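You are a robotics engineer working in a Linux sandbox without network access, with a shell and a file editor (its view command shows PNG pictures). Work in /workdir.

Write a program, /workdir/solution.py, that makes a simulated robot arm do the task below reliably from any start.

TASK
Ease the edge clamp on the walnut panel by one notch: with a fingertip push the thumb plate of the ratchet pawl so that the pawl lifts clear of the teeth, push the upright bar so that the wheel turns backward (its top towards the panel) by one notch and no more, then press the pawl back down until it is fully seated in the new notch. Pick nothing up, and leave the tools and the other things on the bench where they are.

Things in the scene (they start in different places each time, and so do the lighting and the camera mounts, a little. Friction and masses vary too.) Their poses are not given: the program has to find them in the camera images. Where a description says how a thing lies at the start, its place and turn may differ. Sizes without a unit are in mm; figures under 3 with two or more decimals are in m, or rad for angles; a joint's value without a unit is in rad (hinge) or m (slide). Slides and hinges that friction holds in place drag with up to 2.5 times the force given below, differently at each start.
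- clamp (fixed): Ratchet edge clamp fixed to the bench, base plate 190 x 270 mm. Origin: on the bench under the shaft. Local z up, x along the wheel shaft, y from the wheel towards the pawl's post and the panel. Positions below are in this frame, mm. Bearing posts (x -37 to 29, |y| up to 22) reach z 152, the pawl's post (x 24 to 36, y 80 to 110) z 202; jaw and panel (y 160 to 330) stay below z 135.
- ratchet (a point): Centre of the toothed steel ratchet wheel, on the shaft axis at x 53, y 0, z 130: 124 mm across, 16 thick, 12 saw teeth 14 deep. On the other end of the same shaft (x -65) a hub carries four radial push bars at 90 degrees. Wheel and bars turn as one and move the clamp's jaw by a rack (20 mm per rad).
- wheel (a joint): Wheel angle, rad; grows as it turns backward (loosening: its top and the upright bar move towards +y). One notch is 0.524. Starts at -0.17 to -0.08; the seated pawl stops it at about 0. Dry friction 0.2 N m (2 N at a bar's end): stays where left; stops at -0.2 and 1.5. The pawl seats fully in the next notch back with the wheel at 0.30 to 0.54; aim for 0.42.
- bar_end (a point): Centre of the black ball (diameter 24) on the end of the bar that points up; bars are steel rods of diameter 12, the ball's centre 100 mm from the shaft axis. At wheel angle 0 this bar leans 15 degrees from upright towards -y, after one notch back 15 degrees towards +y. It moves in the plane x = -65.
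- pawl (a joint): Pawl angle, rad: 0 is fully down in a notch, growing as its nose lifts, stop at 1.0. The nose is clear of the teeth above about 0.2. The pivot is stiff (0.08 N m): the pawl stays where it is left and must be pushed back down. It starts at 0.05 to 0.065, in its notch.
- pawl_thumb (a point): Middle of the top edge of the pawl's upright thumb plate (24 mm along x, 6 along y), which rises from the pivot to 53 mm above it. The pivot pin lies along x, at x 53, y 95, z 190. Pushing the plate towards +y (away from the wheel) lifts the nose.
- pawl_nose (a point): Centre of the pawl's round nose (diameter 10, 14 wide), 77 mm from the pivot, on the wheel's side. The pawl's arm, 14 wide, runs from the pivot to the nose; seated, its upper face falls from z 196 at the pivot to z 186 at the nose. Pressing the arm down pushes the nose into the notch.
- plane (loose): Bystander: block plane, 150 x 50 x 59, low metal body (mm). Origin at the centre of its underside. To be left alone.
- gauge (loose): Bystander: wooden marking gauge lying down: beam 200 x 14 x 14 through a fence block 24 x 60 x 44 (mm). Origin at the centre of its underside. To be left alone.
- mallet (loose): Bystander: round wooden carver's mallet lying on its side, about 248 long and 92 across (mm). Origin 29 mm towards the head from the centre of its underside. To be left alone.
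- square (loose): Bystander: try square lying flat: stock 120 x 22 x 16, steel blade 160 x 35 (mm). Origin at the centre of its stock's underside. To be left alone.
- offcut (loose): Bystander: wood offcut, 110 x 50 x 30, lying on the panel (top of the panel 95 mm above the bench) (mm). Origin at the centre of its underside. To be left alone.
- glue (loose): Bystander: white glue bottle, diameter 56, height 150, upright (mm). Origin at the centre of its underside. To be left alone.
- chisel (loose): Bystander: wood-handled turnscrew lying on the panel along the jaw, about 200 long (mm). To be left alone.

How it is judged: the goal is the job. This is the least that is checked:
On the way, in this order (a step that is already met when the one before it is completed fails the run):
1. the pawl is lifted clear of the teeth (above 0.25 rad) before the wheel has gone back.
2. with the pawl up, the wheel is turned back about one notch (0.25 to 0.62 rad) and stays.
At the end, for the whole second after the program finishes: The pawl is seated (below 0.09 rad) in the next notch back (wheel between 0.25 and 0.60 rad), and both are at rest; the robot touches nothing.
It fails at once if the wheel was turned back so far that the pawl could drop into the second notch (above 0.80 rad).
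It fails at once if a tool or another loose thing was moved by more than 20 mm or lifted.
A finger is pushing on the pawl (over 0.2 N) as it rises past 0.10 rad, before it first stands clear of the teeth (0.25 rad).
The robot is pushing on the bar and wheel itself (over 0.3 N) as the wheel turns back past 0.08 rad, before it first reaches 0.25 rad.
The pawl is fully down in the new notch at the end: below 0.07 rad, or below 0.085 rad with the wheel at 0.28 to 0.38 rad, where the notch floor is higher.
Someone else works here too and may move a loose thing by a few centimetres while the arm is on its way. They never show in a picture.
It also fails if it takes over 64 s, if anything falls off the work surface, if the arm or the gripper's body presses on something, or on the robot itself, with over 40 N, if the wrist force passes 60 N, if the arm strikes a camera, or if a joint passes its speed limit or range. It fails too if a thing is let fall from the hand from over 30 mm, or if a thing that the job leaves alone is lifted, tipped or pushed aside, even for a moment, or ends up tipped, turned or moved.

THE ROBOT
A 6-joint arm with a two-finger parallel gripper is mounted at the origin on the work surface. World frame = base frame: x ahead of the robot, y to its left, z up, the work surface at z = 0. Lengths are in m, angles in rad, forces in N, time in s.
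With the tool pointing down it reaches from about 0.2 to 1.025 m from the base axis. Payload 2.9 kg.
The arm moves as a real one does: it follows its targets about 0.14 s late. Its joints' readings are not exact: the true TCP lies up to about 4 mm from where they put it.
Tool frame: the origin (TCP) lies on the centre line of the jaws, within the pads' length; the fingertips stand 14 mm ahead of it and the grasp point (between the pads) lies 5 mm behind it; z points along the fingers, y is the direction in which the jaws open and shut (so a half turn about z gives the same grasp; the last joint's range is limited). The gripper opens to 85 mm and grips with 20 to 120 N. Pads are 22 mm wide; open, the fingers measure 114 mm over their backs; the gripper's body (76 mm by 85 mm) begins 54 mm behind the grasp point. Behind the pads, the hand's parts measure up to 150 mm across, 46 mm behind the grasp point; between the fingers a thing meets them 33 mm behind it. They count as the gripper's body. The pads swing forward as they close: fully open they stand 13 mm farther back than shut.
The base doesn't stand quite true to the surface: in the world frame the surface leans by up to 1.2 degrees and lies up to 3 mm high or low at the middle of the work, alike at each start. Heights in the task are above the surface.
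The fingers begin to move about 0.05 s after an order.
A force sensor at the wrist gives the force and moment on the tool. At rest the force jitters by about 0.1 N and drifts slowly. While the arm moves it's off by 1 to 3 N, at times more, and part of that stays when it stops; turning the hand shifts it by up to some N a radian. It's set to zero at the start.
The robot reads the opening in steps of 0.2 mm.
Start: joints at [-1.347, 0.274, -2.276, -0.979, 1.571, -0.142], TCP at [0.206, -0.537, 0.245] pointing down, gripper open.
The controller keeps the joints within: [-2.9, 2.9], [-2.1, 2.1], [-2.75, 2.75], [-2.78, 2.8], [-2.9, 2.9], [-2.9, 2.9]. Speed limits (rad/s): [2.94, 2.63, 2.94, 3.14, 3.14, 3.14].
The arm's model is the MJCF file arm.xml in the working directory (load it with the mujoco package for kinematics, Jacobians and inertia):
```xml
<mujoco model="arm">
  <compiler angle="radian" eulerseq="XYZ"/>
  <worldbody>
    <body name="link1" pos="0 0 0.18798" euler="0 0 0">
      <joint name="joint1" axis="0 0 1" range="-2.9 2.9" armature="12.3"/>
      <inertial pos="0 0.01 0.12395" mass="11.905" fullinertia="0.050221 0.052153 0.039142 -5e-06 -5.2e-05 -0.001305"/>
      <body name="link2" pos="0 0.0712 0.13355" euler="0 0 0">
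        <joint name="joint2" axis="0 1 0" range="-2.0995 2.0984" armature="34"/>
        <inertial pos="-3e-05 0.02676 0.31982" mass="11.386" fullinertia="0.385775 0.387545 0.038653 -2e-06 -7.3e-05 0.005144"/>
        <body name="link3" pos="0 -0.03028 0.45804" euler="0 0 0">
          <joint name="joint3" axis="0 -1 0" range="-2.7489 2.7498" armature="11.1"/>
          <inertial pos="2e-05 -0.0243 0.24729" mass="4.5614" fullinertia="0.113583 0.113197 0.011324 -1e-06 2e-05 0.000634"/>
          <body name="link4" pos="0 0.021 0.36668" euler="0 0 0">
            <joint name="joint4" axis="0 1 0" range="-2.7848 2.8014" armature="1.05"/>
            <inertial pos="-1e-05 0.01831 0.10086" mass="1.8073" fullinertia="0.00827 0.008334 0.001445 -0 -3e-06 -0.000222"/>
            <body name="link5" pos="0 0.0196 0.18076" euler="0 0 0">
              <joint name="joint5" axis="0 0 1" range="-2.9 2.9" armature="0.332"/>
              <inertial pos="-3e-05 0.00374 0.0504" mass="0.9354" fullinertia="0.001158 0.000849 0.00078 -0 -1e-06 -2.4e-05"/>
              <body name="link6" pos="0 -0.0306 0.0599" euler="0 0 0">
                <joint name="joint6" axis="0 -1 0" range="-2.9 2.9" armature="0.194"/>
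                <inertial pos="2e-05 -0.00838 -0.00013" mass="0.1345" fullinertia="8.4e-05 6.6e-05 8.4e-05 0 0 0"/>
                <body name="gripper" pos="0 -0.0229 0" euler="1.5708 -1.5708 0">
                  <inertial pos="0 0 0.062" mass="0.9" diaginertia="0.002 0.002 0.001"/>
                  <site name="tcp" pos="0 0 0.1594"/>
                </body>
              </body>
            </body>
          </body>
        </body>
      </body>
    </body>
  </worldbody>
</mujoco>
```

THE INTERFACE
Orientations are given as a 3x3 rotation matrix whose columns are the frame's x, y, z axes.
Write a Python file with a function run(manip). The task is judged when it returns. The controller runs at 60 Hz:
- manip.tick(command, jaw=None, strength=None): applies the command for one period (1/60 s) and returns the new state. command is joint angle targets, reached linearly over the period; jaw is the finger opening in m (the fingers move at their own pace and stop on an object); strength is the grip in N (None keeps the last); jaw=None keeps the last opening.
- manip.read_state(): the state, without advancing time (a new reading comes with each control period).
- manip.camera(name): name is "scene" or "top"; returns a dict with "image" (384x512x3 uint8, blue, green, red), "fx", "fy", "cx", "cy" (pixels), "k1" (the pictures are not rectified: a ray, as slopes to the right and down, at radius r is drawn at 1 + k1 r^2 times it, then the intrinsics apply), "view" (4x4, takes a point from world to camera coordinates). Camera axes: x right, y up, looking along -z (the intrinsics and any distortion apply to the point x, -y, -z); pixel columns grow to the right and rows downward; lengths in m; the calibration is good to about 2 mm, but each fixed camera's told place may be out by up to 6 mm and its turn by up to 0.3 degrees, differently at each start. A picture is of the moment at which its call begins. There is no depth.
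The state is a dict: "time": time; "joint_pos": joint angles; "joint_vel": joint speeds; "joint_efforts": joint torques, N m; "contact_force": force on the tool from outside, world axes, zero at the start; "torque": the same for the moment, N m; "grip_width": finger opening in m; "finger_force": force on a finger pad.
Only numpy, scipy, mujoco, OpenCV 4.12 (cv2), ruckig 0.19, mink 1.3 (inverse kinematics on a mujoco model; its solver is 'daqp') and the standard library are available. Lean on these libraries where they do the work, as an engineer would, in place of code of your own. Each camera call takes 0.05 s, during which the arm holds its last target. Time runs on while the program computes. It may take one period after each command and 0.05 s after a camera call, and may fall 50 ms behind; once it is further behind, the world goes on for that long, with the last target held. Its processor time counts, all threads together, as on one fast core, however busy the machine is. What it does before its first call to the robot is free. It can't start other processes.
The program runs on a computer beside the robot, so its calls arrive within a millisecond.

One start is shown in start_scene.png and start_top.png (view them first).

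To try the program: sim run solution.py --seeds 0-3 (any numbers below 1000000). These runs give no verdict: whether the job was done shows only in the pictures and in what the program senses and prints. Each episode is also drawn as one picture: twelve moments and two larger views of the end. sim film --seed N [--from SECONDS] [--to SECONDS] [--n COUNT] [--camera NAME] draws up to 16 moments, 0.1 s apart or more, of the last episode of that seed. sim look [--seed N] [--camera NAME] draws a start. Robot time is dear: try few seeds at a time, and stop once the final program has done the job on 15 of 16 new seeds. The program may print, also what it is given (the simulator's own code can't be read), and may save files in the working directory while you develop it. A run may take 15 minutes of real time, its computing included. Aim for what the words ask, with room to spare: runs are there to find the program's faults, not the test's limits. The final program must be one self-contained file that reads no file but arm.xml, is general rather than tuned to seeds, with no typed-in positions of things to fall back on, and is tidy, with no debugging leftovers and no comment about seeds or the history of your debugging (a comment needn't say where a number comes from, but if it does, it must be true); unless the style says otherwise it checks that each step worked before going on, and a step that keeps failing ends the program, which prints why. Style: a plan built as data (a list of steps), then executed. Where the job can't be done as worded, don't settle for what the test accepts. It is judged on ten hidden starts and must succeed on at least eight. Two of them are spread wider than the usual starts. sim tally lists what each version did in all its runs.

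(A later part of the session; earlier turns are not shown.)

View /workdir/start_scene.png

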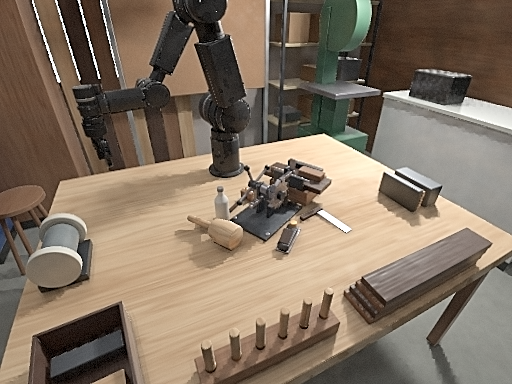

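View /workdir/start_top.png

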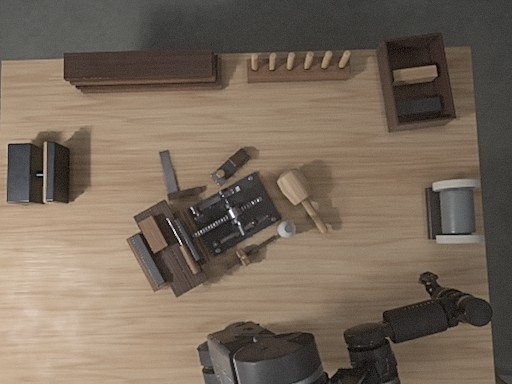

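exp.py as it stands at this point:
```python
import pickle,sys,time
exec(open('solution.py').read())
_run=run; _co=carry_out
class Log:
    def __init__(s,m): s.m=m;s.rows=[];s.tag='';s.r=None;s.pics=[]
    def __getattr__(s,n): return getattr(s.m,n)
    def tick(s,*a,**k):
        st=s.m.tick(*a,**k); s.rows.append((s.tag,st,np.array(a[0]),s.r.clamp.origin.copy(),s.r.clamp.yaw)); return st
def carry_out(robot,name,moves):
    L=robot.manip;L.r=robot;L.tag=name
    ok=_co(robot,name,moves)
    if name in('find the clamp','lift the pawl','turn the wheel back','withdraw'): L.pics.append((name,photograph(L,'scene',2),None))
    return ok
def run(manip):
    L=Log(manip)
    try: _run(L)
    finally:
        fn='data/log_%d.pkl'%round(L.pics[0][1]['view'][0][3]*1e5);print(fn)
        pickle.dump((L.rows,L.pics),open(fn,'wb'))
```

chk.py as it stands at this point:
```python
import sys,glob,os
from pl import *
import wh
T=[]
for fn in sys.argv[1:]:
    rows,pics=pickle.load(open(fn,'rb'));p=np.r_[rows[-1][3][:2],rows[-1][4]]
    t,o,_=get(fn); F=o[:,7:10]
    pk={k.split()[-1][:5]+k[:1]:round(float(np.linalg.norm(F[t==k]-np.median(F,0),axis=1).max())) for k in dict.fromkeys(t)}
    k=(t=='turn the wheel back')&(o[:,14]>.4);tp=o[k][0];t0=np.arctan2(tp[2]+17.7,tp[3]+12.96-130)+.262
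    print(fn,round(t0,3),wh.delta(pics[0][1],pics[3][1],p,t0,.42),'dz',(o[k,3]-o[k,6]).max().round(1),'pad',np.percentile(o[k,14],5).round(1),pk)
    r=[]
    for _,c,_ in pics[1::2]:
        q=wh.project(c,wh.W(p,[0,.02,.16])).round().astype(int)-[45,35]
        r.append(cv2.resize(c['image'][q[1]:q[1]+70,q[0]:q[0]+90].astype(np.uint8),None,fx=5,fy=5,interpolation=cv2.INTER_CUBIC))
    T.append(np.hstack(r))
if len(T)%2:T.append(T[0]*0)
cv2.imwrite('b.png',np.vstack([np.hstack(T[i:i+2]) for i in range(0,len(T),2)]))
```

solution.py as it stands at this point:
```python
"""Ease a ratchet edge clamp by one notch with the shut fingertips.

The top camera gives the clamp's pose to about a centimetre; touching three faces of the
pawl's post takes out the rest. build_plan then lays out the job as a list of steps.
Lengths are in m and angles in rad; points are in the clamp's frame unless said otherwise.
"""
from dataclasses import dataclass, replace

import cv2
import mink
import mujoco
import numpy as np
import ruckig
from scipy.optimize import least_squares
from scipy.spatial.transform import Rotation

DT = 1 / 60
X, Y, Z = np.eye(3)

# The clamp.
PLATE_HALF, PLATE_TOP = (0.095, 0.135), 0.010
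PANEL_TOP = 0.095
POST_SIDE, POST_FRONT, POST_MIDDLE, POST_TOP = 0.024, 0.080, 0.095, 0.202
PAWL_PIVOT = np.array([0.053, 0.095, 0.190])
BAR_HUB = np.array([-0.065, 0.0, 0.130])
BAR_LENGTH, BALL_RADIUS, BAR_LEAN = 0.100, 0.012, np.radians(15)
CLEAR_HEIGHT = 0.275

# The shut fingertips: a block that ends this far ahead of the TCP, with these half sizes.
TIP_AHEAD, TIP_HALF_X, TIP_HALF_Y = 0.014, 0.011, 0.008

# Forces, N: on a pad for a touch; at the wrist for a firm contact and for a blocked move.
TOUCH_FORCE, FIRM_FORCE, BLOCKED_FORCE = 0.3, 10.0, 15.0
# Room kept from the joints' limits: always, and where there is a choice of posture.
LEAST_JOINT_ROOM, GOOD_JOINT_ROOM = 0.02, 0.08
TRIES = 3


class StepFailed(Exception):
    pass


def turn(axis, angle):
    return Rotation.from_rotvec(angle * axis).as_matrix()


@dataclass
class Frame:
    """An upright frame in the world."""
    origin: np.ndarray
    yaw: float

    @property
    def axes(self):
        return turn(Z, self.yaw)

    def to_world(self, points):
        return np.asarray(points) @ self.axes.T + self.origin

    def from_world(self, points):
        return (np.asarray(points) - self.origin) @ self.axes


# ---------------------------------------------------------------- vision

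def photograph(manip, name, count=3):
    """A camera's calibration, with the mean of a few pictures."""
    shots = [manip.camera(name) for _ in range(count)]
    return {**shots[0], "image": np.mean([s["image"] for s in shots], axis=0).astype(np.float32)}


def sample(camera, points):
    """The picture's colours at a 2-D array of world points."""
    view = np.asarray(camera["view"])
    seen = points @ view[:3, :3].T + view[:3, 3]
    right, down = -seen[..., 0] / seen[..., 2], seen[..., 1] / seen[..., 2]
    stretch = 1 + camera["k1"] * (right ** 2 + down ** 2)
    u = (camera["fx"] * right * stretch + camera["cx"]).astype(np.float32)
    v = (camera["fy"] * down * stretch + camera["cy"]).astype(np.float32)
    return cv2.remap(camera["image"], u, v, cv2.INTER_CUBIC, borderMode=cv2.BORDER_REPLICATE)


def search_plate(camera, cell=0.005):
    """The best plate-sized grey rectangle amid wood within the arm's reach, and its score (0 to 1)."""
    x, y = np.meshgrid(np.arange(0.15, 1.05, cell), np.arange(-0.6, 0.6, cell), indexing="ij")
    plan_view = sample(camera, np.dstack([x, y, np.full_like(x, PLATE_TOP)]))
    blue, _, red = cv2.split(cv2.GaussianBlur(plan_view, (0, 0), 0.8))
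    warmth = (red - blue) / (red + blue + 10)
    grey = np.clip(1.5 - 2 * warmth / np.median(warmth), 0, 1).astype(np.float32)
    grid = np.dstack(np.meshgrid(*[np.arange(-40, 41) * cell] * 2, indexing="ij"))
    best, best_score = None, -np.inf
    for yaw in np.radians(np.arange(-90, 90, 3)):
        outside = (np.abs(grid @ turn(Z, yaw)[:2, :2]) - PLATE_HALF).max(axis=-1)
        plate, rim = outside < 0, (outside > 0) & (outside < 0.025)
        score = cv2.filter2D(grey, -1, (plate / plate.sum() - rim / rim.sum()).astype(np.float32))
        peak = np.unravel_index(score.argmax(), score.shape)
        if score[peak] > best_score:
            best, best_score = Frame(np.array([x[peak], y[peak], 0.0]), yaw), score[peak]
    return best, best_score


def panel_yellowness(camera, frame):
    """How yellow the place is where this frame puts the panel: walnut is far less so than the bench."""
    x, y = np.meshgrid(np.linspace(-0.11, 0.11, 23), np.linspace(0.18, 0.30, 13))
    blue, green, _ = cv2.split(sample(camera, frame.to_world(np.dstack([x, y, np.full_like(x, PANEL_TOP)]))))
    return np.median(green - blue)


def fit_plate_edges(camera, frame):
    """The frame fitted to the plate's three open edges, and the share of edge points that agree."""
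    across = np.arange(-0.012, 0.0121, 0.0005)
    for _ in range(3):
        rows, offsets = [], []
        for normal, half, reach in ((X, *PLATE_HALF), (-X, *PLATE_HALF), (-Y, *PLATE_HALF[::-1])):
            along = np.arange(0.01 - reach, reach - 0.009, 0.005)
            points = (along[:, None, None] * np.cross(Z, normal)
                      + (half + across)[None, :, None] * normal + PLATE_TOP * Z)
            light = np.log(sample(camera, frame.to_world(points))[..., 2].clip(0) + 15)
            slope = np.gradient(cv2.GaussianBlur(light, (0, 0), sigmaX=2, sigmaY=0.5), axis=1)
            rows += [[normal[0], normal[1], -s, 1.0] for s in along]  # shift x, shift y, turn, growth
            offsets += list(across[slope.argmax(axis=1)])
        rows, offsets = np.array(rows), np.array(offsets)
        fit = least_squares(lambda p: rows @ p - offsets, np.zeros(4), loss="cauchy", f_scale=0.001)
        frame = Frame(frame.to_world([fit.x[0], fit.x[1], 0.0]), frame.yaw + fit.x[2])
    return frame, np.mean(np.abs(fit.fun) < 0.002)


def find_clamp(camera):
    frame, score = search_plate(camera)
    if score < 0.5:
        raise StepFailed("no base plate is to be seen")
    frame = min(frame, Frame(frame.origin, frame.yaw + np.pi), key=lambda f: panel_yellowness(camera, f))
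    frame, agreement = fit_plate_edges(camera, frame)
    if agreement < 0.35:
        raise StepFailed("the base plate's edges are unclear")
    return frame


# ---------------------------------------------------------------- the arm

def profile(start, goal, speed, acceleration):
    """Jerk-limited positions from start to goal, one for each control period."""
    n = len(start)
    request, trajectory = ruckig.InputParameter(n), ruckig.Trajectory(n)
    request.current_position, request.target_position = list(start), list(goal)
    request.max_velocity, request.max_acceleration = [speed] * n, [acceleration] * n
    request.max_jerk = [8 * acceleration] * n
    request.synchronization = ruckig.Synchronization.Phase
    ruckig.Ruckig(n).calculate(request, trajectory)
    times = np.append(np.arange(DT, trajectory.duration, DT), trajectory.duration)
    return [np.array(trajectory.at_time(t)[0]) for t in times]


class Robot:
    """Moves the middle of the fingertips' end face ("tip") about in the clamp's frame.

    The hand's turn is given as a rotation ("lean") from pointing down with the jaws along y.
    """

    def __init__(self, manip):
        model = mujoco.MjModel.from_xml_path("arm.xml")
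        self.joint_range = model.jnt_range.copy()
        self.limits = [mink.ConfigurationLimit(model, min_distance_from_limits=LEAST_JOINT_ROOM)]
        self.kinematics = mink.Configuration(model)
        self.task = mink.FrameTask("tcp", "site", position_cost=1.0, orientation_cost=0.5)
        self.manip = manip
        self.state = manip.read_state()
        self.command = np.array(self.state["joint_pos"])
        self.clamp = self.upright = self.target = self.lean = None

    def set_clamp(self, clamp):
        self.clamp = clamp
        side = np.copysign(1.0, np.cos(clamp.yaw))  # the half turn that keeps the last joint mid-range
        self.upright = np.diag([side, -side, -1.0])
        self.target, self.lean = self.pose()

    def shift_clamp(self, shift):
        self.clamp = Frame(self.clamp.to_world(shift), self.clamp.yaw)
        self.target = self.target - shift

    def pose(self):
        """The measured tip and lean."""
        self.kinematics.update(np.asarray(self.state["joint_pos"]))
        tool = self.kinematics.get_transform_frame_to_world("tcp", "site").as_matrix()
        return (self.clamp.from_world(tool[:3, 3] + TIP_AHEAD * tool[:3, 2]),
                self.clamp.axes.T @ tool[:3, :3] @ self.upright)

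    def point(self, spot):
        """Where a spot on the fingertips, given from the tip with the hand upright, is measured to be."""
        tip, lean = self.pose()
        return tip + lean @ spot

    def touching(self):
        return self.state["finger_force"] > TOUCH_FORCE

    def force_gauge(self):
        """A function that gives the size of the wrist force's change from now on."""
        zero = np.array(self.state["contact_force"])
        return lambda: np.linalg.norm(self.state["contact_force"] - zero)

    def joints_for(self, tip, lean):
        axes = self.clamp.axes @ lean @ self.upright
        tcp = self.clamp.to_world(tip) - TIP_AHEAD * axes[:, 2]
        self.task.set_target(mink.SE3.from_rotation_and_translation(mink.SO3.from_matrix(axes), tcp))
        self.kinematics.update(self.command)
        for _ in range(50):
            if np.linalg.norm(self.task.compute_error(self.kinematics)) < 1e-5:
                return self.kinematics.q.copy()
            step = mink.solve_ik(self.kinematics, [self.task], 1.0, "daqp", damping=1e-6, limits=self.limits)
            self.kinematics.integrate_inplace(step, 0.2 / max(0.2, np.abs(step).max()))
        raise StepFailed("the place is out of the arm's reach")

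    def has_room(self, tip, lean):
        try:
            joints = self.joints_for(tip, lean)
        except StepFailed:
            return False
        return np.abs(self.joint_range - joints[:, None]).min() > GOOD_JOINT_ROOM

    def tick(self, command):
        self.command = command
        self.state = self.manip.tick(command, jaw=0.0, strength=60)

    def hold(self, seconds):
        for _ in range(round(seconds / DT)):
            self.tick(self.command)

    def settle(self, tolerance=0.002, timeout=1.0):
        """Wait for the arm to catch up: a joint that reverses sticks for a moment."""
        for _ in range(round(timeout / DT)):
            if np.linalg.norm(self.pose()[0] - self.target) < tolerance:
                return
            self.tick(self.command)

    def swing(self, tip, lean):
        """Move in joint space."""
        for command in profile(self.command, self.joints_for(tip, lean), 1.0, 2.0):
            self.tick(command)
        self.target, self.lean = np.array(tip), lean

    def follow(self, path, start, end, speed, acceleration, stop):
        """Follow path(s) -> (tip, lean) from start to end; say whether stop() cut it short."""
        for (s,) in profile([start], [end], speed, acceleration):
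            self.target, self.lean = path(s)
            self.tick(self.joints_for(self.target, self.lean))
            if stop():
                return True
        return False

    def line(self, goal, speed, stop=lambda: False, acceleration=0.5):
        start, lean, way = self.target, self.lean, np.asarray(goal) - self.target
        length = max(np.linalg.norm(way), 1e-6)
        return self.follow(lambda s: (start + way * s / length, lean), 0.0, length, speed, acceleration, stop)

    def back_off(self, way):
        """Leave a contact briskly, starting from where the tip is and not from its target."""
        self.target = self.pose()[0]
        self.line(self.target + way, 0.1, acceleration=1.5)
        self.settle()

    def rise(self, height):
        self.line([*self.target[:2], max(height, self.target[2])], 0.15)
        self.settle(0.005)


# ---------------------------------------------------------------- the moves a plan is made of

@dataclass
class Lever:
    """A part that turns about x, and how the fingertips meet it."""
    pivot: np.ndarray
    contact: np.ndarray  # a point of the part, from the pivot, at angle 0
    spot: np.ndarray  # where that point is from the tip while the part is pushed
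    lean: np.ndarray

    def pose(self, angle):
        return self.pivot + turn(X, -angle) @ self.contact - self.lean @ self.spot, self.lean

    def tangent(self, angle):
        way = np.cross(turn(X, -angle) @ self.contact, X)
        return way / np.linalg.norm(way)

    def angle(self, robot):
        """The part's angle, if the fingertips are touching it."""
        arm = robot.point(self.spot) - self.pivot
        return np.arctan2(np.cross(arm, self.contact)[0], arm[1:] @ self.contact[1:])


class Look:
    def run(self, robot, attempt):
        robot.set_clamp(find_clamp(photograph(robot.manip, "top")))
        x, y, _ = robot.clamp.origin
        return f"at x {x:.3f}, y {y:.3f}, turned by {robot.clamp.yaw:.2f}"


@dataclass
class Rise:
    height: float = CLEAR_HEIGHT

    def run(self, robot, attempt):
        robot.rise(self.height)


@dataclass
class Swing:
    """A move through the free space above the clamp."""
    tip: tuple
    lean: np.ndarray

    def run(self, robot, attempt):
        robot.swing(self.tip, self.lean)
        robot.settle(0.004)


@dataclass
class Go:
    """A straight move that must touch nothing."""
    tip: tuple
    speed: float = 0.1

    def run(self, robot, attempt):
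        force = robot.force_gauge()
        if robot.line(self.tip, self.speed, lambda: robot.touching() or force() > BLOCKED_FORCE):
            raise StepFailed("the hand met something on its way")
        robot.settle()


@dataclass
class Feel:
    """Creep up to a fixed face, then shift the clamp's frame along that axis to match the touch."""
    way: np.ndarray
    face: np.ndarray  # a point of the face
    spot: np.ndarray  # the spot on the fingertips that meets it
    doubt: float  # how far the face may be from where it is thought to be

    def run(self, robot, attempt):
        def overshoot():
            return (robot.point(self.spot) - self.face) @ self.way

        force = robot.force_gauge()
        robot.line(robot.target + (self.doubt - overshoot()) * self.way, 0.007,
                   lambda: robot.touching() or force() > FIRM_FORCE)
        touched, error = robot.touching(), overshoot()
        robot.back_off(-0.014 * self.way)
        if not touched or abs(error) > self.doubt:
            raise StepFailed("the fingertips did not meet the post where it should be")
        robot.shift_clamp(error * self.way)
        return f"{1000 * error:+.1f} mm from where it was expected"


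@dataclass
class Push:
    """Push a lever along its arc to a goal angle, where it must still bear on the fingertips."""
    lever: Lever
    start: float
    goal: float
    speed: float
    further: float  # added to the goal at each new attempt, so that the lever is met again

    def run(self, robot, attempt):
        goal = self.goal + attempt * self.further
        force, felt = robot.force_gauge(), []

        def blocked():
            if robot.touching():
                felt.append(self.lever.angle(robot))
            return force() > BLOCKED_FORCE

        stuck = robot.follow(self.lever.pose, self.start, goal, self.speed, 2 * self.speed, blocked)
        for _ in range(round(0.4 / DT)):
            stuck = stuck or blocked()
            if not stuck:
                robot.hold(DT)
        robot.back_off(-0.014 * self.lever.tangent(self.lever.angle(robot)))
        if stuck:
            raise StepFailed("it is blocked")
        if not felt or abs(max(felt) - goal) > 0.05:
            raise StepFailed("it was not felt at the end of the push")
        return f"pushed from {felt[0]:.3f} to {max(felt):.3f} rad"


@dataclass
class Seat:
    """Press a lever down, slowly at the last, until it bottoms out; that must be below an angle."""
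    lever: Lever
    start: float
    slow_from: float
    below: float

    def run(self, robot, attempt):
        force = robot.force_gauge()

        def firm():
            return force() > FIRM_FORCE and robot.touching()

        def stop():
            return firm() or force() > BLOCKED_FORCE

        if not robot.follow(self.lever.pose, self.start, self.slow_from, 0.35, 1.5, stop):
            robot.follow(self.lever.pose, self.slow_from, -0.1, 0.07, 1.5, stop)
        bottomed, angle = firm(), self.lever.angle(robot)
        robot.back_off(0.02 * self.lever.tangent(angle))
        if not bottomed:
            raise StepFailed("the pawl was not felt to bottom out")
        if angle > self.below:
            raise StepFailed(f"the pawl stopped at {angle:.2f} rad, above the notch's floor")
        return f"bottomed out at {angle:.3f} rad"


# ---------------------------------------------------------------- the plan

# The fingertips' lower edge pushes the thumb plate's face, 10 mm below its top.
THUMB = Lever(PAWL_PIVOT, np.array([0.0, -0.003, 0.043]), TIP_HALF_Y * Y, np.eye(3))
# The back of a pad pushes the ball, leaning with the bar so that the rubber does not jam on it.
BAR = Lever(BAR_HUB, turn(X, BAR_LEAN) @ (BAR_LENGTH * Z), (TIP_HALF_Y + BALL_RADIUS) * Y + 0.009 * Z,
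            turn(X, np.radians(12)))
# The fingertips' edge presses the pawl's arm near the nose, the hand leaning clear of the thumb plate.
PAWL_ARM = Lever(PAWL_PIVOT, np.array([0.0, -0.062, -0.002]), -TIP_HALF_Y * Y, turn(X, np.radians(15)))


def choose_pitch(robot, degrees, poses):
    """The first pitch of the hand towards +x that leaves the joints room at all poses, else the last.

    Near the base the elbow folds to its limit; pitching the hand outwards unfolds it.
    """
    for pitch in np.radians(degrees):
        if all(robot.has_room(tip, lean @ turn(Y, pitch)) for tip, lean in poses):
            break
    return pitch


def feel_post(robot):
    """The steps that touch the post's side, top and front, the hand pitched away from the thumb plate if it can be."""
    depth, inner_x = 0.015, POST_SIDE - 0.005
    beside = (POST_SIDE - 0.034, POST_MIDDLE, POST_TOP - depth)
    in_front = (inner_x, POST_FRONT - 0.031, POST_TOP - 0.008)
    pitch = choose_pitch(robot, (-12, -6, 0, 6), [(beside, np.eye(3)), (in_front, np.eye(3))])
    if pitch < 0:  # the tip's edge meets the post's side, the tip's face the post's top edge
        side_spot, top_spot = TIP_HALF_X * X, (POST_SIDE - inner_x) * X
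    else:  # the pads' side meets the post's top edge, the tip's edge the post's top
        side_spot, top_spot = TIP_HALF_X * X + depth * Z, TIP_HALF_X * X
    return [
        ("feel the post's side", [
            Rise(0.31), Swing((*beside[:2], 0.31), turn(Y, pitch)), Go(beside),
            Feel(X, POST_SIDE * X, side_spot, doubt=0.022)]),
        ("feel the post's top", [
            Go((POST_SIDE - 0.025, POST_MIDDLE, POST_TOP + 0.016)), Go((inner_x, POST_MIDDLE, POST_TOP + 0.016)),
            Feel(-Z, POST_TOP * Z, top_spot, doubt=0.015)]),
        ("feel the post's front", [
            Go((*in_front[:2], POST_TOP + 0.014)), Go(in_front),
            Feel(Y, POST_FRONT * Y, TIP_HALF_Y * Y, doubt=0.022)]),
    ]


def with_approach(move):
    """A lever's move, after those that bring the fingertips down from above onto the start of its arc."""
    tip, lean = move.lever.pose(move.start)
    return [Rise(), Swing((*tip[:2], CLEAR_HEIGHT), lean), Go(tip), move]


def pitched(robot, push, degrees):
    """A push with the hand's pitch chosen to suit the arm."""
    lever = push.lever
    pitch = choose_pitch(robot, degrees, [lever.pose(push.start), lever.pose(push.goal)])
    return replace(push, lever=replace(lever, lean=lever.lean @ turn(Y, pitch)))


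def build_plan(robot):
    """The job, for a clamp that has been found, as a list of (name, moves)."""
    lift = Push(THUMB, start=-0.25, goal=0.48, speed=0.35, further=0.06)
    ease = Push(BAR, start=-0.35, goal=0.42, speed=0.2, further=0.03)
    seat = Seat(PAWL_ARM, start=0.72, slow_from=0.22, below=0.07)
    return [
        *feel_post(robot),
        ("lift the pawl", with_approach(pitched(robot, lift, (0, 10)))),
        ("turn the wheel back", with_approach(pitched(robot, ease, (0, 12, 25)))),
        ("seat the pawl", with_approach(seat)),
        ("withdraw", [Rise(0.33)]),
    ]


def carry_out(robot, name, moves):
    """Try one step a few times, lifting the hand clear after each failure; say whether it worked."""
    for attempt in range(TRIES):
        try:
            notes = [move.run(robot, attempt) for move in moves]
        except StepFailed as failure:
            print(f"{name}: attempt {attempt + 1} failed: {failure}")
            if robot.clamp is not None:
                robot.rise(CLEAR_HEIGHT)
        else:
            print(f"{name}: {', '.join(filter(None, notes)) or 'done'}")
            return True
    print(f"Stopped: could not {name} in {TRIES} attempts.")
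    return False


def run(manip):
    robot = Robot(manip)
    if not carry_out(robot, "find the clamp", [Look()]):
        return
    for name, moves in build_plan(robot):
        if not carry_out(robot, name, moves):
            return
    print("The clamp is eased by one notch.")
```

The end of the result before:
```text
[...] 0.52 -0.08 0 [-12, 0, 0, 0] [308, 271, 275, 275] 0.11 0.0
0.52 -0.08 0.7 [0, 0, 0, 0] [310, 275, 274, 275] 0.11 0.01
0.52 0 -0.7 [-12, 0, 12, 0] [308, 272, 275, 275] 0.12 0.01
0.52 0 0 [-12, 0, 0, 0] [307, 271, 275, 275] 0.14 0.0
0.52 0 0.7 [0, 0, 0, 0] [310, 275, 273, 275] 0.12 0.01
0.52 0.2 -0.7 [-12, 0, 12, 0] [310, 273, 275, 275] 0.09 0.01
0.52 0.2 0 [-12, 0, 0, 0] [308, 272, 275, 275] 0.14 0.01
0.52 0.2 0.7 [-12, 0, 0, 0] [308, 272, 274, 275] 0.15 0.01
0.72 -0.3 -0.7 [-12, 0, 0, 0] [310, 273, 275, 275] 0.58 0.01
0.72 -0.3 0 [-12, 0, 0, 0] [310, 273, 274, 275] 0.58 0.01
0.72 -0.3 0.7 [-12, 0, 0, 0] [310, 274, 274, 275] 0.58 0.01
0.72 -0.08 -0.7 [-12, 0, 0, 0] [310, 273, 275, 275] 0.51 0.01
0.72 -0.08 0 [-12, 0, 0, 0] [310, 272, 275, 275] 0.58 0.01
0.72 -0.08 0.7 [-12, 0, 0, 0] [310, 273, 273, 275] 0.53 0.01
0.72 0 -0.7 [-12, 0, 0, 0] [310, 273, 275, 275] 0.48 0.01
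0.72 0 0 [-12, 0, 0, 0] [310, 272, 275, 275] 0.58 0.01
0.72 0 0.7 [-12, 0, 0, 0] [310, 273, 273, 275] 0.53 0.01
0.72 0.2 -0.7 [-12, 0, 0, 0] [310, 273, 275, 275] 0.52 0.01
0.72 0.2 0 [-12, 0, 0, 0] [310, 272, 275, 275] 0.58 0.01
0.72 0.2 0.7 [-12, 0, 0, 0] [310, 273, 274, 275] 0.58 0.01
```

```bash
cd /workdir; rm data/log*; cat >> exp.py <<'E'
_cp=choose_pitch
def choose_pitch(robot,degrees,poses):
    p=_cp(robot,degrees,poses);print('pitch',round(np.degrees(p)));return p
E
sed 's/p=_cp(robot,degrees,poses)/p=_cp(robot,degrees[-1:],poses)/' exp.py > exp2.py; sim run exp.py --seeds 34,14; sim run exp2.py --seeds 22; python chk.py $(ls -tr data/log*)
```

View /workdir/b.png

```text
seed 34: ran (45.01 s, 0.09 s of it while the program computed)
  peaks (forces smoothed over 0.04 s; joint_speed as a share of its limit): {'wrist_N': 28.37, 'joint_speed': 0.34}
  printed:
    find the clamp: at x 0.461, y 0.010, turned by 0.48
    pitch 6
    pitch 0
    pitch 0
    feel the post's side: +5.2 mm from where it was expected
    feel the post's top: +2.2 mm from where it was expected
    feel the post's front: +0.6 mm from where it was expected
    lift the pawl: pushed from 0.068 to 0.479 rad
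    turn the wheel back: pushed from -0.109 to 0.420 rad
    seat the pawl: bottomed out at 0.028 rad
    withdraw: done
    The clamp is eased by one notch.
    data/log_-18534.pkl
seed 14: ran (42.98 s, 0.09 s of it while the program computed)
  peaks (forces smoothed over 0.04 s; joint_speed as a share of its limit): {'wrist_N': 28.06, 'joint_speed': 0.34}
  printed:
    find the clamp: at x 0.520, y -0.005, turned by 0.58
    pitch 0
    pitch 0
    pitch 0
    feel the post's side: +2.2 mm from where it was expected
    feel the post's top: +2.0 mm from where it was expected
    feel the post's front: -10.2 mm from where it was expected
    lift the pawl: pushed from 0.064 to 0.468 rad
    turn the wheel back: pushed from -0.083 to 0.420 rad
    seat the pawl: bottomed out at 0.022 rad
    withdraw: done
    The clamp is eased by one notch.
    data/log_-17848.pkl
seed 14 drawn, picture: /workdir/pics/film_51_14.png
seed 34 drawn, picture: /workdir/pics/film_51_34.png
2 run
seed 22: ran (43.61 s, 0.21 s of it while the program computed)
  peaks (forces smoothed over 0.04 s; joint_speed as a share of its limit): {'wrist_N': 26.39, 'joint_speed': 0.34}
  printed:
    find the clamp: at x 0.451, y -0.191, turned by -0.03
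    pitch 6
    pitch 10
    pitch 25
    feel the post's side: +0.4 mm from where it was expected
    feel the post's top: -0.8 mm from where it was expected
    feel the post's front: -0.9 mm from where it was expected
    lift the pawl: pushed from 0.072 to 0.465 rad
    turn the wheel back: pushed from -0.160 to 0.424 rad
    seat the pawl: bottomed out at 0.034 rad
    withdraw: done
    The clamp is eased by one notch.
    data/log_-14241.pkl
seed 22 drawn, picture: /workdir/pics/film_52_22.png
1 run
data/log_-17848.pkl -0.083 (np.float64(0.426), array([-0.04, -0.08]), array([ 0.4, -0.6])) dz 0.3 pad 0.8 {'sidef': 26, 'topf': 30, 'frontf': 4, 'pawll': 5, 'backt': 5, 'pawls': 26, 'withdw': 2}
data/log_-18534.pkl -0.109 (np.float64(0.472), array([-0.07, -0.23]), array([-0.6, -0.7])) dz 0.1 pad 0.9 {'sidef': 15, 'topf': 31, 'frontf': 4, 'pawll': 4, 'backt': 4, 'pawls': 24, 'withdw': 2}
data/log_-14241.pkl -0.158 (np.float64(0.703), array([ 0.59, -2.82]), array([ 1.1, -1.2])) dz 0.2 pad 0.7 {'sidef': 13, 'topf': 29, 'frontf': 5, 'pawll': 4, 'backt': 5, 'pawls': 24, 'withdw': 2}
```

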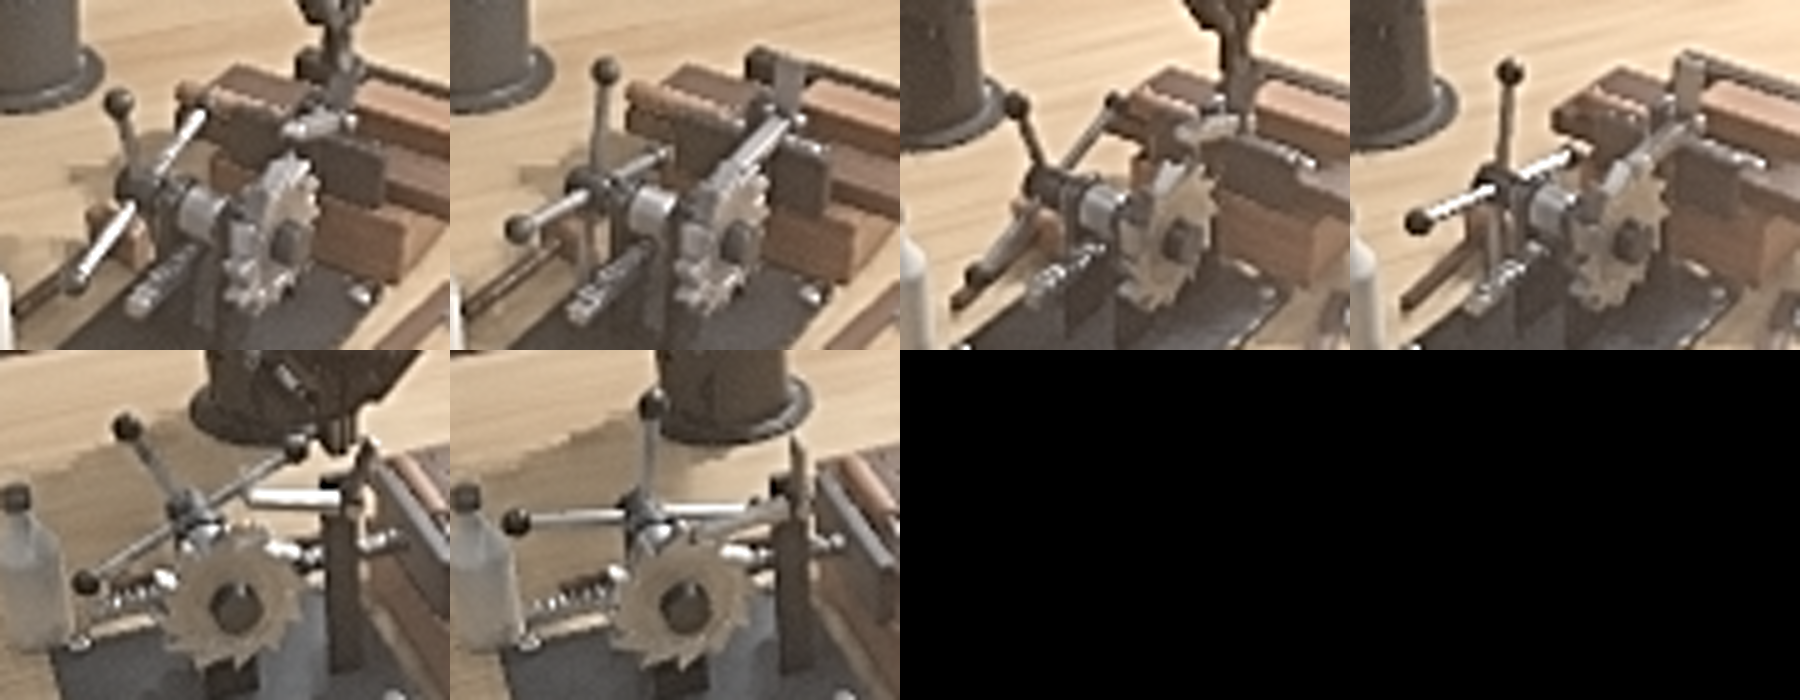

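```bash
cd /workdir; python - <<'E'
s=open('solution.py').read()
def rep(a,b):
    global s
    assert s.count(a)==1,a
    s=s.replace(a,b)
rep('''        robot.line(robot.target + (self.doubt - overshoot()) * self.way, 0.007,
                   lambda: robot.touching() or force() > FIRM_FORCE)
        touched, error = robot.touching(), overshoot()
''','''        touched = robot.line(robot.target + (self.doubt - overshoot()) * self.way, 0.007,
                             lambda: robot.touching() or force() > FIRM_FORCE)
        error = overshoot()
''')
rep("depth, inner_x = 0.015,","depth, inner_x = 0.013,")
rep('''top and front, the hand pitched away from the thumb plate if it can be."""''','''top and front, if possible leaning away from the thumb plate."""''')
rep('''the pawl's post takes out the rest. build_plan''' if 0 else "pawl's post takes out the rest. build_plan then lays out the job as a list of steps.","pawl's post takes out the rest. build_plan lays out the job as a list of steps; run executes it.")
open('solution.py','w').write(s)
E
sed -n '160,470p' solution.py; sim run solution.py --seeds 1000-1003
```

```text
    def __init__(self, manip):
        model = mujoco.MjModel.from_xml_path("arm.xml")
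        self.joint_range = model.jnt_range.copy()
        self.limits = [mink.ConfigurationLimit(model, min_distance_from_limits=LEAST_JOINT_ROOM)]
        self.kinematics = mink.Configuration(model)
        self.task = mink.FrameTask("tcp", "site", position_cost=1.0, orientation_cost=0.5)
        self.manip = manip
        self.state = manip.read_state()
        self.command = np.array(self.state["joint_pos"])
        self.clamp = self.upright = self.target = self.lean = None

    def set_clamp(self, clamp):
        self.clamp = clamp
        side = np.copysign(1.0, np.cos(clamp.yaw))  # the half turn that keeps the last joint mid-range
        self.upright = np.diag([side, -side, -1.0])
        self.target, self.lean = self.pose()

    def shift_clamp(self, shift):
        self.clamp = Frame(self.clamp.to_world(shift), self.clamp.yaw)
        self.target = self.target - shift

    def pose(self):
        """The measured tip and lean."""
        self.kinematics.update(np.asarray(self.state["joint_pos"]))
        tool = self.kinematics.get_transform_frame_to_world("tcp", "site").as_matrix()
        return (self.clamp.from_world(tool[:3, 3] + TIP_AHEAD * tool[:3, 2]),
                self.clamp.axes.T @ tool[:3, :3] @ self.upright)

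    def point(self, spot):
        """Where a spot on the fingertips, given from the tip with the hand upright, is measured to be."""
        tip, lean = self.pose()
        return tip + lean @ spot

    def touching(self):
        return self.state["finger_force"] > TOUCH_FORCE

    def force_gauge(self):
        """A function that gives the size of the wrist force's change from now on."""
        zero = np.array(self.state["contact_force"])
        return lambda: np.linalg.norm(self.state["contact_force"] - zero)

    def joints_for(self, tip, lean):
        axes = self.clamp.axes @ lean @ self.upright
        tcp = self.clamp.to_world(tip) - TIP_AHEAD * axes[:, 2]
        self.task.set_target(mink.SE3.from_rotation_and_translation(mink.SO3.from_matrix(axes), tcp))
        self.kinematics.update(self.command)
        for _ in range(50):
            if np.linalg.norm(self.task.compute_error(self.kinematics)) < 1e-5:
                return self.kinematics.q.copy()
            step = mink.solve_ik(self.kinematics, [self.task], 1.0, "daqp", damping=1e-6, limits=self.limits)
            self.kinematics.integrate_inplace(step, 0.2 / max(0.2, np.abs(step).max()))
        raise StepFailed("the place is out of the arm's reach")

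    def has_room(self, tip, lean):
        try:
            joints = self.joints_for(tip, lean)
        except StepFailed:
            return False
        return np.abs(self.joint_range - joints[:, None]).min() > GOOD_JOINT_ROOM

    def tick(self, command):
        self.command = command
        self.state = self.manip.tick(command, jaw=0.0, strength=60)

    def hold(self, seconds):
        for _ in range(round(seconds / DT)):
            self.tick(self.command)

    def settle(self, tolerance=0.002, timeout=1.0):
        """Wait for the arm to catch up: a joint that reverses sticks for a moment."""
        for _ in range(round(timeout / DT)):
            if np.linalg.norm(self.pose()[0] - self.target) < tolerance:
                return
            self.tick(self.command)

    def swing(self, tip, lean):
        """Move in joint space."""
        for command in profile(self.command, self.joints_for(tip, lean), 1.0, 2.0):
            self.tick(command)
        self.target, self.lean = np.array(tip), lean

    def follow(self, path, start, end, speed, acceleration, stop):
        """Follow path(s) -> (tip, lean) from start to end; say whether stop() cut it short."""
        for (s,) in profile([start], [end], speed, acceleration):
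            self.target, self.lean = path(s)
            self.tick(self.joints_for(self.target, self.lean))
            if stop():
                return True
        return False

    def line(self, goal, speed, stop=lambda: False, acceleration=0.5):
        start, lean, way = self.target, self.lean, np.asarray(goal) - self.target
        length = max(np.linalg.norm(way), 1e-6)
        return self.follow(lambda s: (start + way * s / length, lean), 0.0, length, speed, acceleration, stop)

    def back_off(self, way):
        """Leave a contact briskly, starting from where the tip is and not from its target."""
        self.target = self.pose()[0]
        self.line(self.target + way, 0.1, acceleration=1.5)
        self.settle()

    def rise(self, height):
        self.line([*self.target[:2], max(height, self.target[2])], 0.15)
        self.settle(0.005)


# ---------------------------------------------------------------- the moves a plan is made of

@dataclass
class Lever:
    """A part that turns about x, and how the fingertips meet it."""
    pivot: np.ndarray
    contact: np.ndarray  # a point of the part, from the pivot, at angle 0
    spot: np.ndarray  # where that point is from the tip while the part is pushed
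    lean: np.ndarray

    def pose(self, angle):
        return self.pivot + turn(X, -angle) @ self.contact - self.lean @ self.spot, self.lean

    def tangent(self, angle):
        way = np.cross(turn(X, -angle) @ self.contact, X)
        return way / np.linalg.norm(way)

    def angle(self, robot):
        """The part's angle, if the fingertips are touching it."""
        arm = robot.point(self.spot) - self.pivot
        return np.arctan2(np.cross(arm, self.contact)[0], arm[1:] @ self.contact[1:])


class Look:
    def run(self, robot, attempt):
        robot.set_clamp(find_clamp(photograph(robot.manip, "top")))
        x, y, _ = robot.clamp.origin
        return f"at x {x:.3f}, y {y:.3f}, turned by {robot.clamp.yaw:.2f}"


@dataclass
class Rise:
    height: float = CLEAR_HEIGHT

    def run(self, robot, attempt):
        robot.rise(self.height)


@dataclass
class Swing:
    """A move through the free space above the clamp."""
    tip: tuple
    lean: np.ndarray

    def run(self, robot, attempt):
        robot.swing(self.tip, self.lean)
        robot.settle(0.004)


@dataclass
class Go:
    """A straight move that must touch nothing."""
    tip: tuple
    speed: float = 0.1

    def run(self, robot, attempt):
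        force = robot.force_gauge()
        if robot.line(self.tip, self.speed, lambda: robot.touching() or force() > BLOCKED_FORCE):
            raise StepFailed("the hand met something on its way")
        robot.settle()


@dataclass
class Feel:
    """Creep up to a fixed face, then shift the clamp's frame along that axis to match the touch."""
    way: np.ndarray
    face: np.ndarray  # a point of the face
    spot: np.ndarray  # the spot on the fingertips that meets it
    doubt: float  # how far the face may be from where it is thought to be

    def run(self, robot, attempt):
        def overshoot():
            return (robot.point(self.spot) - self.face) @ self.way

        force = robot.force_gauge()
        touched = robot.line(robot.target + (self.doubt - overshoot()) * self.way, 0.007,
                             lambda: robot.touching() or force() > FIRM_FORCE)
        error = overshoot()
        robot.back_off(-0.014 * self.way)
        if not touched or abs(error) > self.doubt:
            raise StepFailed("the fingertips did not meet the post where it should be")
        robot.shift_clamp(error * self.way)
        return f"{1000 * error:+.1f} mm from where it was expected"


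@dataclass
class Push:
    """Push a lever along its arc to a goal angle, where it must still bear on the fingertips."""
    lever: Lever
    start: float
    goal: float
    speed: float
    further: float  # added to the goal at each new attempt, so that the lever is met again

    def run(self, robot, attempt):
        goal = self.goal + attempt * self.further
        force, felt = robot.force_gauge(), []

        def blocked():
            if robot.touching():
                felt.append(self.lever.angle(robot))
            return force() > BLOCKED_FORCE

        stuck = robot.follow(self.lever.pose, self.start, goal, self.speed, 2 * self.speed, blocked)
        for _ in range(round(0.4 / DT)):
            stuck = stuck or blocked()
            if not stuck:
                robot.hold(DT)
        robot.back_off(-0.014 * self.lever.tangent(self.lever.angle(robot)))
        if stuck:
            raise StepFailed("it is blocked")
        if not felt or abs(max(felt) - goal) > 0.05:
            raise StepFailed("it was not felt at the end of the push")
        return f"pushed from {felt[0]:.3f} to {max(felt):.3f} rad"


@dataclass
class Seat:
    """Press a lever down, slowly at the last, until it bottoms out; that must be below an angle."""
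    lever: Lever
    start: float
    slow_from: float
    below: float

    def run(self, robot, attempt):
        force = robot.force_gauge()

        def firm():
            return force() > FIRM_FORCE and robot.touching()

        def stop():
            return firm() or force() > BLOCKED_FORCE

        if not robot.follow(self.lever.pose, self.start, self.slow_from, 0.35, 1.5, stop):
            robot.follow(self.lever.pose, self.slow_from, -0.1, 0.07, 1.5, stop)
        bottomed, angle = firm(), self.lever.angle(robot)
        robot.back_off(0.02 * self.lever.tangent(angle))
        if not bottomed:
            raise StepFailed("the pawl was not felt to bottom out")
        if angle > self.below:
            raise StepFailed(f"the pawl stopped at {angle:.2f} rad, above the notch's floor")
        return f"bottomed out at {angle:.3f} rad"


# ---------------------------------------------------------------- the plan

# The fingertips' lower edge pushes the thumb plate's face, 10 mm below its top.
THUMB = Lever(PAWL_PIVOT, np.array([0.0, -0.003, 0.043]), TIP_HALF_Y * Y, np.eye(3))
# The back of a pad pushes the ball, leaning with the bar so that the rubber does not jam on it.
BAR = Lever(BAR_HUB, turn(X, BAR_LEAN) @ (BAR_LENGTH * Z), (TIP_HALF_Y + BALL_RADIUS) * Y + 0.009 * Z,
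            turn(X, np.radians(12)))
# The fingertips' edge presses the pawl's arm near the nose, the hand leaning clear of the thumb plate.
PAWL_ARM = Lever(PAWL_PIVOT, np.array([0.0, -0.062, -0.002]), -TIP_HALF_Y * Y, turn(X, np.radians(15)))


def choose_pitch(robot, degrees, poses):
    """The first pitch of the hand towards +x that leaves the joints room at all poses, else the last.

    Near the base the elbow folds to its limit; pitching the hand outwards unfolds it.
    """
    for pitch in np.radians(degrees):
        if all(robot.has_room(tip, lean @ turn(Y, pitch)) for tip, lean in poses):
            break
    return pitch


def feel_post(robot):
    """The steps that touch the post's side, top and front, if possible leaning away from the thumb plate."""
    depth, inner_x = 0.013, POST_SIDE - 0.005
    beside = (POST_SIDE - 0.034, POST_MIDDLE, POST_TOP - depth)
    in_front = (inner_x, POST_FRONT - 0.031, POST_TOP - 0.008)
    pitch = choose_pitch(robot, (-12, -6, 0, 6), [(beside, np.eye(3)), (in_front, np.eye(3))])
    if pitch < 0:  # the tip's edge meets the post's side, the tip's face the post's top edge
        side_spot, top_spot = TIP_HALF_X * X, (POST_SIDE - inner_x) * X
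    else:  # the pads' side meets the post's top edge, the tip's edge the post's top
        side_spot, top_spot = TIP_HALF_X * X + depth * Z, TIP_HALF_X * X
    return [
        ("feel the post's side", [
            Rise(0.31), Swing((*beside[:2], 0.31), turn(Y, pitch)), Go(beside),
            Feel(X, POST_SIDE * X, side_spot, doubt=0.022)]),
        ("feel the post's top", [
            Go((POST_SIDE - 0.025, POST_MIDDLE, POST_TOP + 0.016)), Go((inner_x, POST_MIDDLE, POST_TOP + 0.016)),
            Feel(-Z, POST_TOP * Z, top_spot, doubt=0.015)]),
        ("feel the post's front", [
            Go((*in_front[:2], POST_TOP + 0.014)), Go(in_front),
            Feel(Y, POST_FRONT * Y, TIP_HALF_Y * Y, doubt=0.022)]),
    ]


def with_approach(move):
    """A lever's move, after those that bring the fingertips down from above onto the start of its arc."""
    tip, lean = move.lever.pose(move.start)
    return [Rise(), Swing((*tip[:2], CLEAR_HEIGHT), lean), Go(tip), move]


def pitched(robot, push, degrees):
    """A push with the hand's pitch chosen to suit the arm."""
    lever = push.lever
    pitch = choose_pitch(robot, degrees, [lever.pose(push.start), lever.pose(push.goal)])
    return replace(push, lever=replace(lever, lean=lever.lean @ turn(Y, pitch)))


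def build_plan(robot):
    """The job, for a clamp that has been found, as a list of (name, moves)."""
    lift = Push(THUMB, start=-0.25, goal=0.48, speed=0.35, further=0.06)
seed 1000: ran (42.39 s, 0.09 s of it while the program computed)
  peaks (forces smoothed over 0.04 s; joint_speed as a share of its limit): {'wrist_N': 19.54, 'joint_speed': 0.34}
  printed:
    find the clamp: at x 0.574, y -0.127, turned by -0.57
    feel the post's side: -7.4 mm from where it was expected
    feel the post's top: +1.1 mm from where it was expected
    feel the post's front: -7.4 mm from where it was expected
    lift the pawl: pushed from 0.038 to 0.480 rad
    turn the wheel back: pushed from -0.123 to 0.420 rad
    seat the pawl: bottomed out at 0.034 rad
    withdraw: done
    The clamp is eased by one notch.
seed 1001: ran (43.9 s, 0.12 s of it while the program computed)
  peaks (forces smoothed over 0.04 s; joint_speed as a share of its limit): {'wrist_N': 20.13, 'joint_speed': 0.34}
  printed:
    find the clamp: at x 0.517, y -0.034, turned by -0.33
    feel the post's side: -3.3 mm from where it was expected
    feel the post's top: +2.1 mm from where it was expected
    feel the post's front: +1.4 mm from where it was expected
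    lift the pawl: pushed from 0.061 to 0.482 rad
    turn the wheel back: pushed from -0.100 to 0.420 rad
    seat the pawl: bottomed out at 0.034 rad
    withdraw: done
    The clamp is eased by one notch.
seed 1002: ran (44.87 s, 0.2 s of it while the program computed)
  peaks (forces smoothed over 0.04 s; joint_speed as a share of its limit): {'wrist_N': 20.15, 'joint_speed': 0.34}
  printed:
    find the clamp: at x 0.590, y -0.110, turned by 0.21
    feel the post's side: -1.6 mm from where it was expected
    feel the post's top: +1.2 mm from where it was expected
    feel the post's front: +3.8 mm from where it was expected
    lift the pawl: pushed from 0.053 to 0.458 rad
    turn the wheel back: pushed from -0.157 to 0.421 rad
    seat the pawl: bottomed out at 0.023 rad
    withdraw: done
    The clamp is eased by one notch.
seed 1003: ran (42.67 s, 0.12 s of it while the program computed)
  peaks (forces smoothed over 0.04 s; joint_speed as a share of its limit): {'wrist_N': 27.78, 'joint_speed': 0.34}
  printed:
    find the clamp: at x 0.481, y -0.066, turned by 0.30
    feel the post's side: -3.1 mm from where it was expected
    feel the post's top: +0.8 mm from where it was expected
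    feel the post's front: -3.1 mm from where it was expected
    lift the pawl: pushed from 0.065 to 0.476 rad
    turn the wheel back: pushed from -0.136 to 0.420 rad
    seat the pawl: bottomed out at 0.025 rad
    withdraw: done
    The clamp is eased by one notch.
seed 1000 drawn, picture: /workdir/pics/film_56_1000.png
seed 1001 drawn, picture: /workdir/pics/film_56_1001.png
seed 1002 drawn, picture: /workdir/pics/film_56_1002.png
seed 1003 drawn, picture: /workdir/pics/film_56_1003.png
4 run
```

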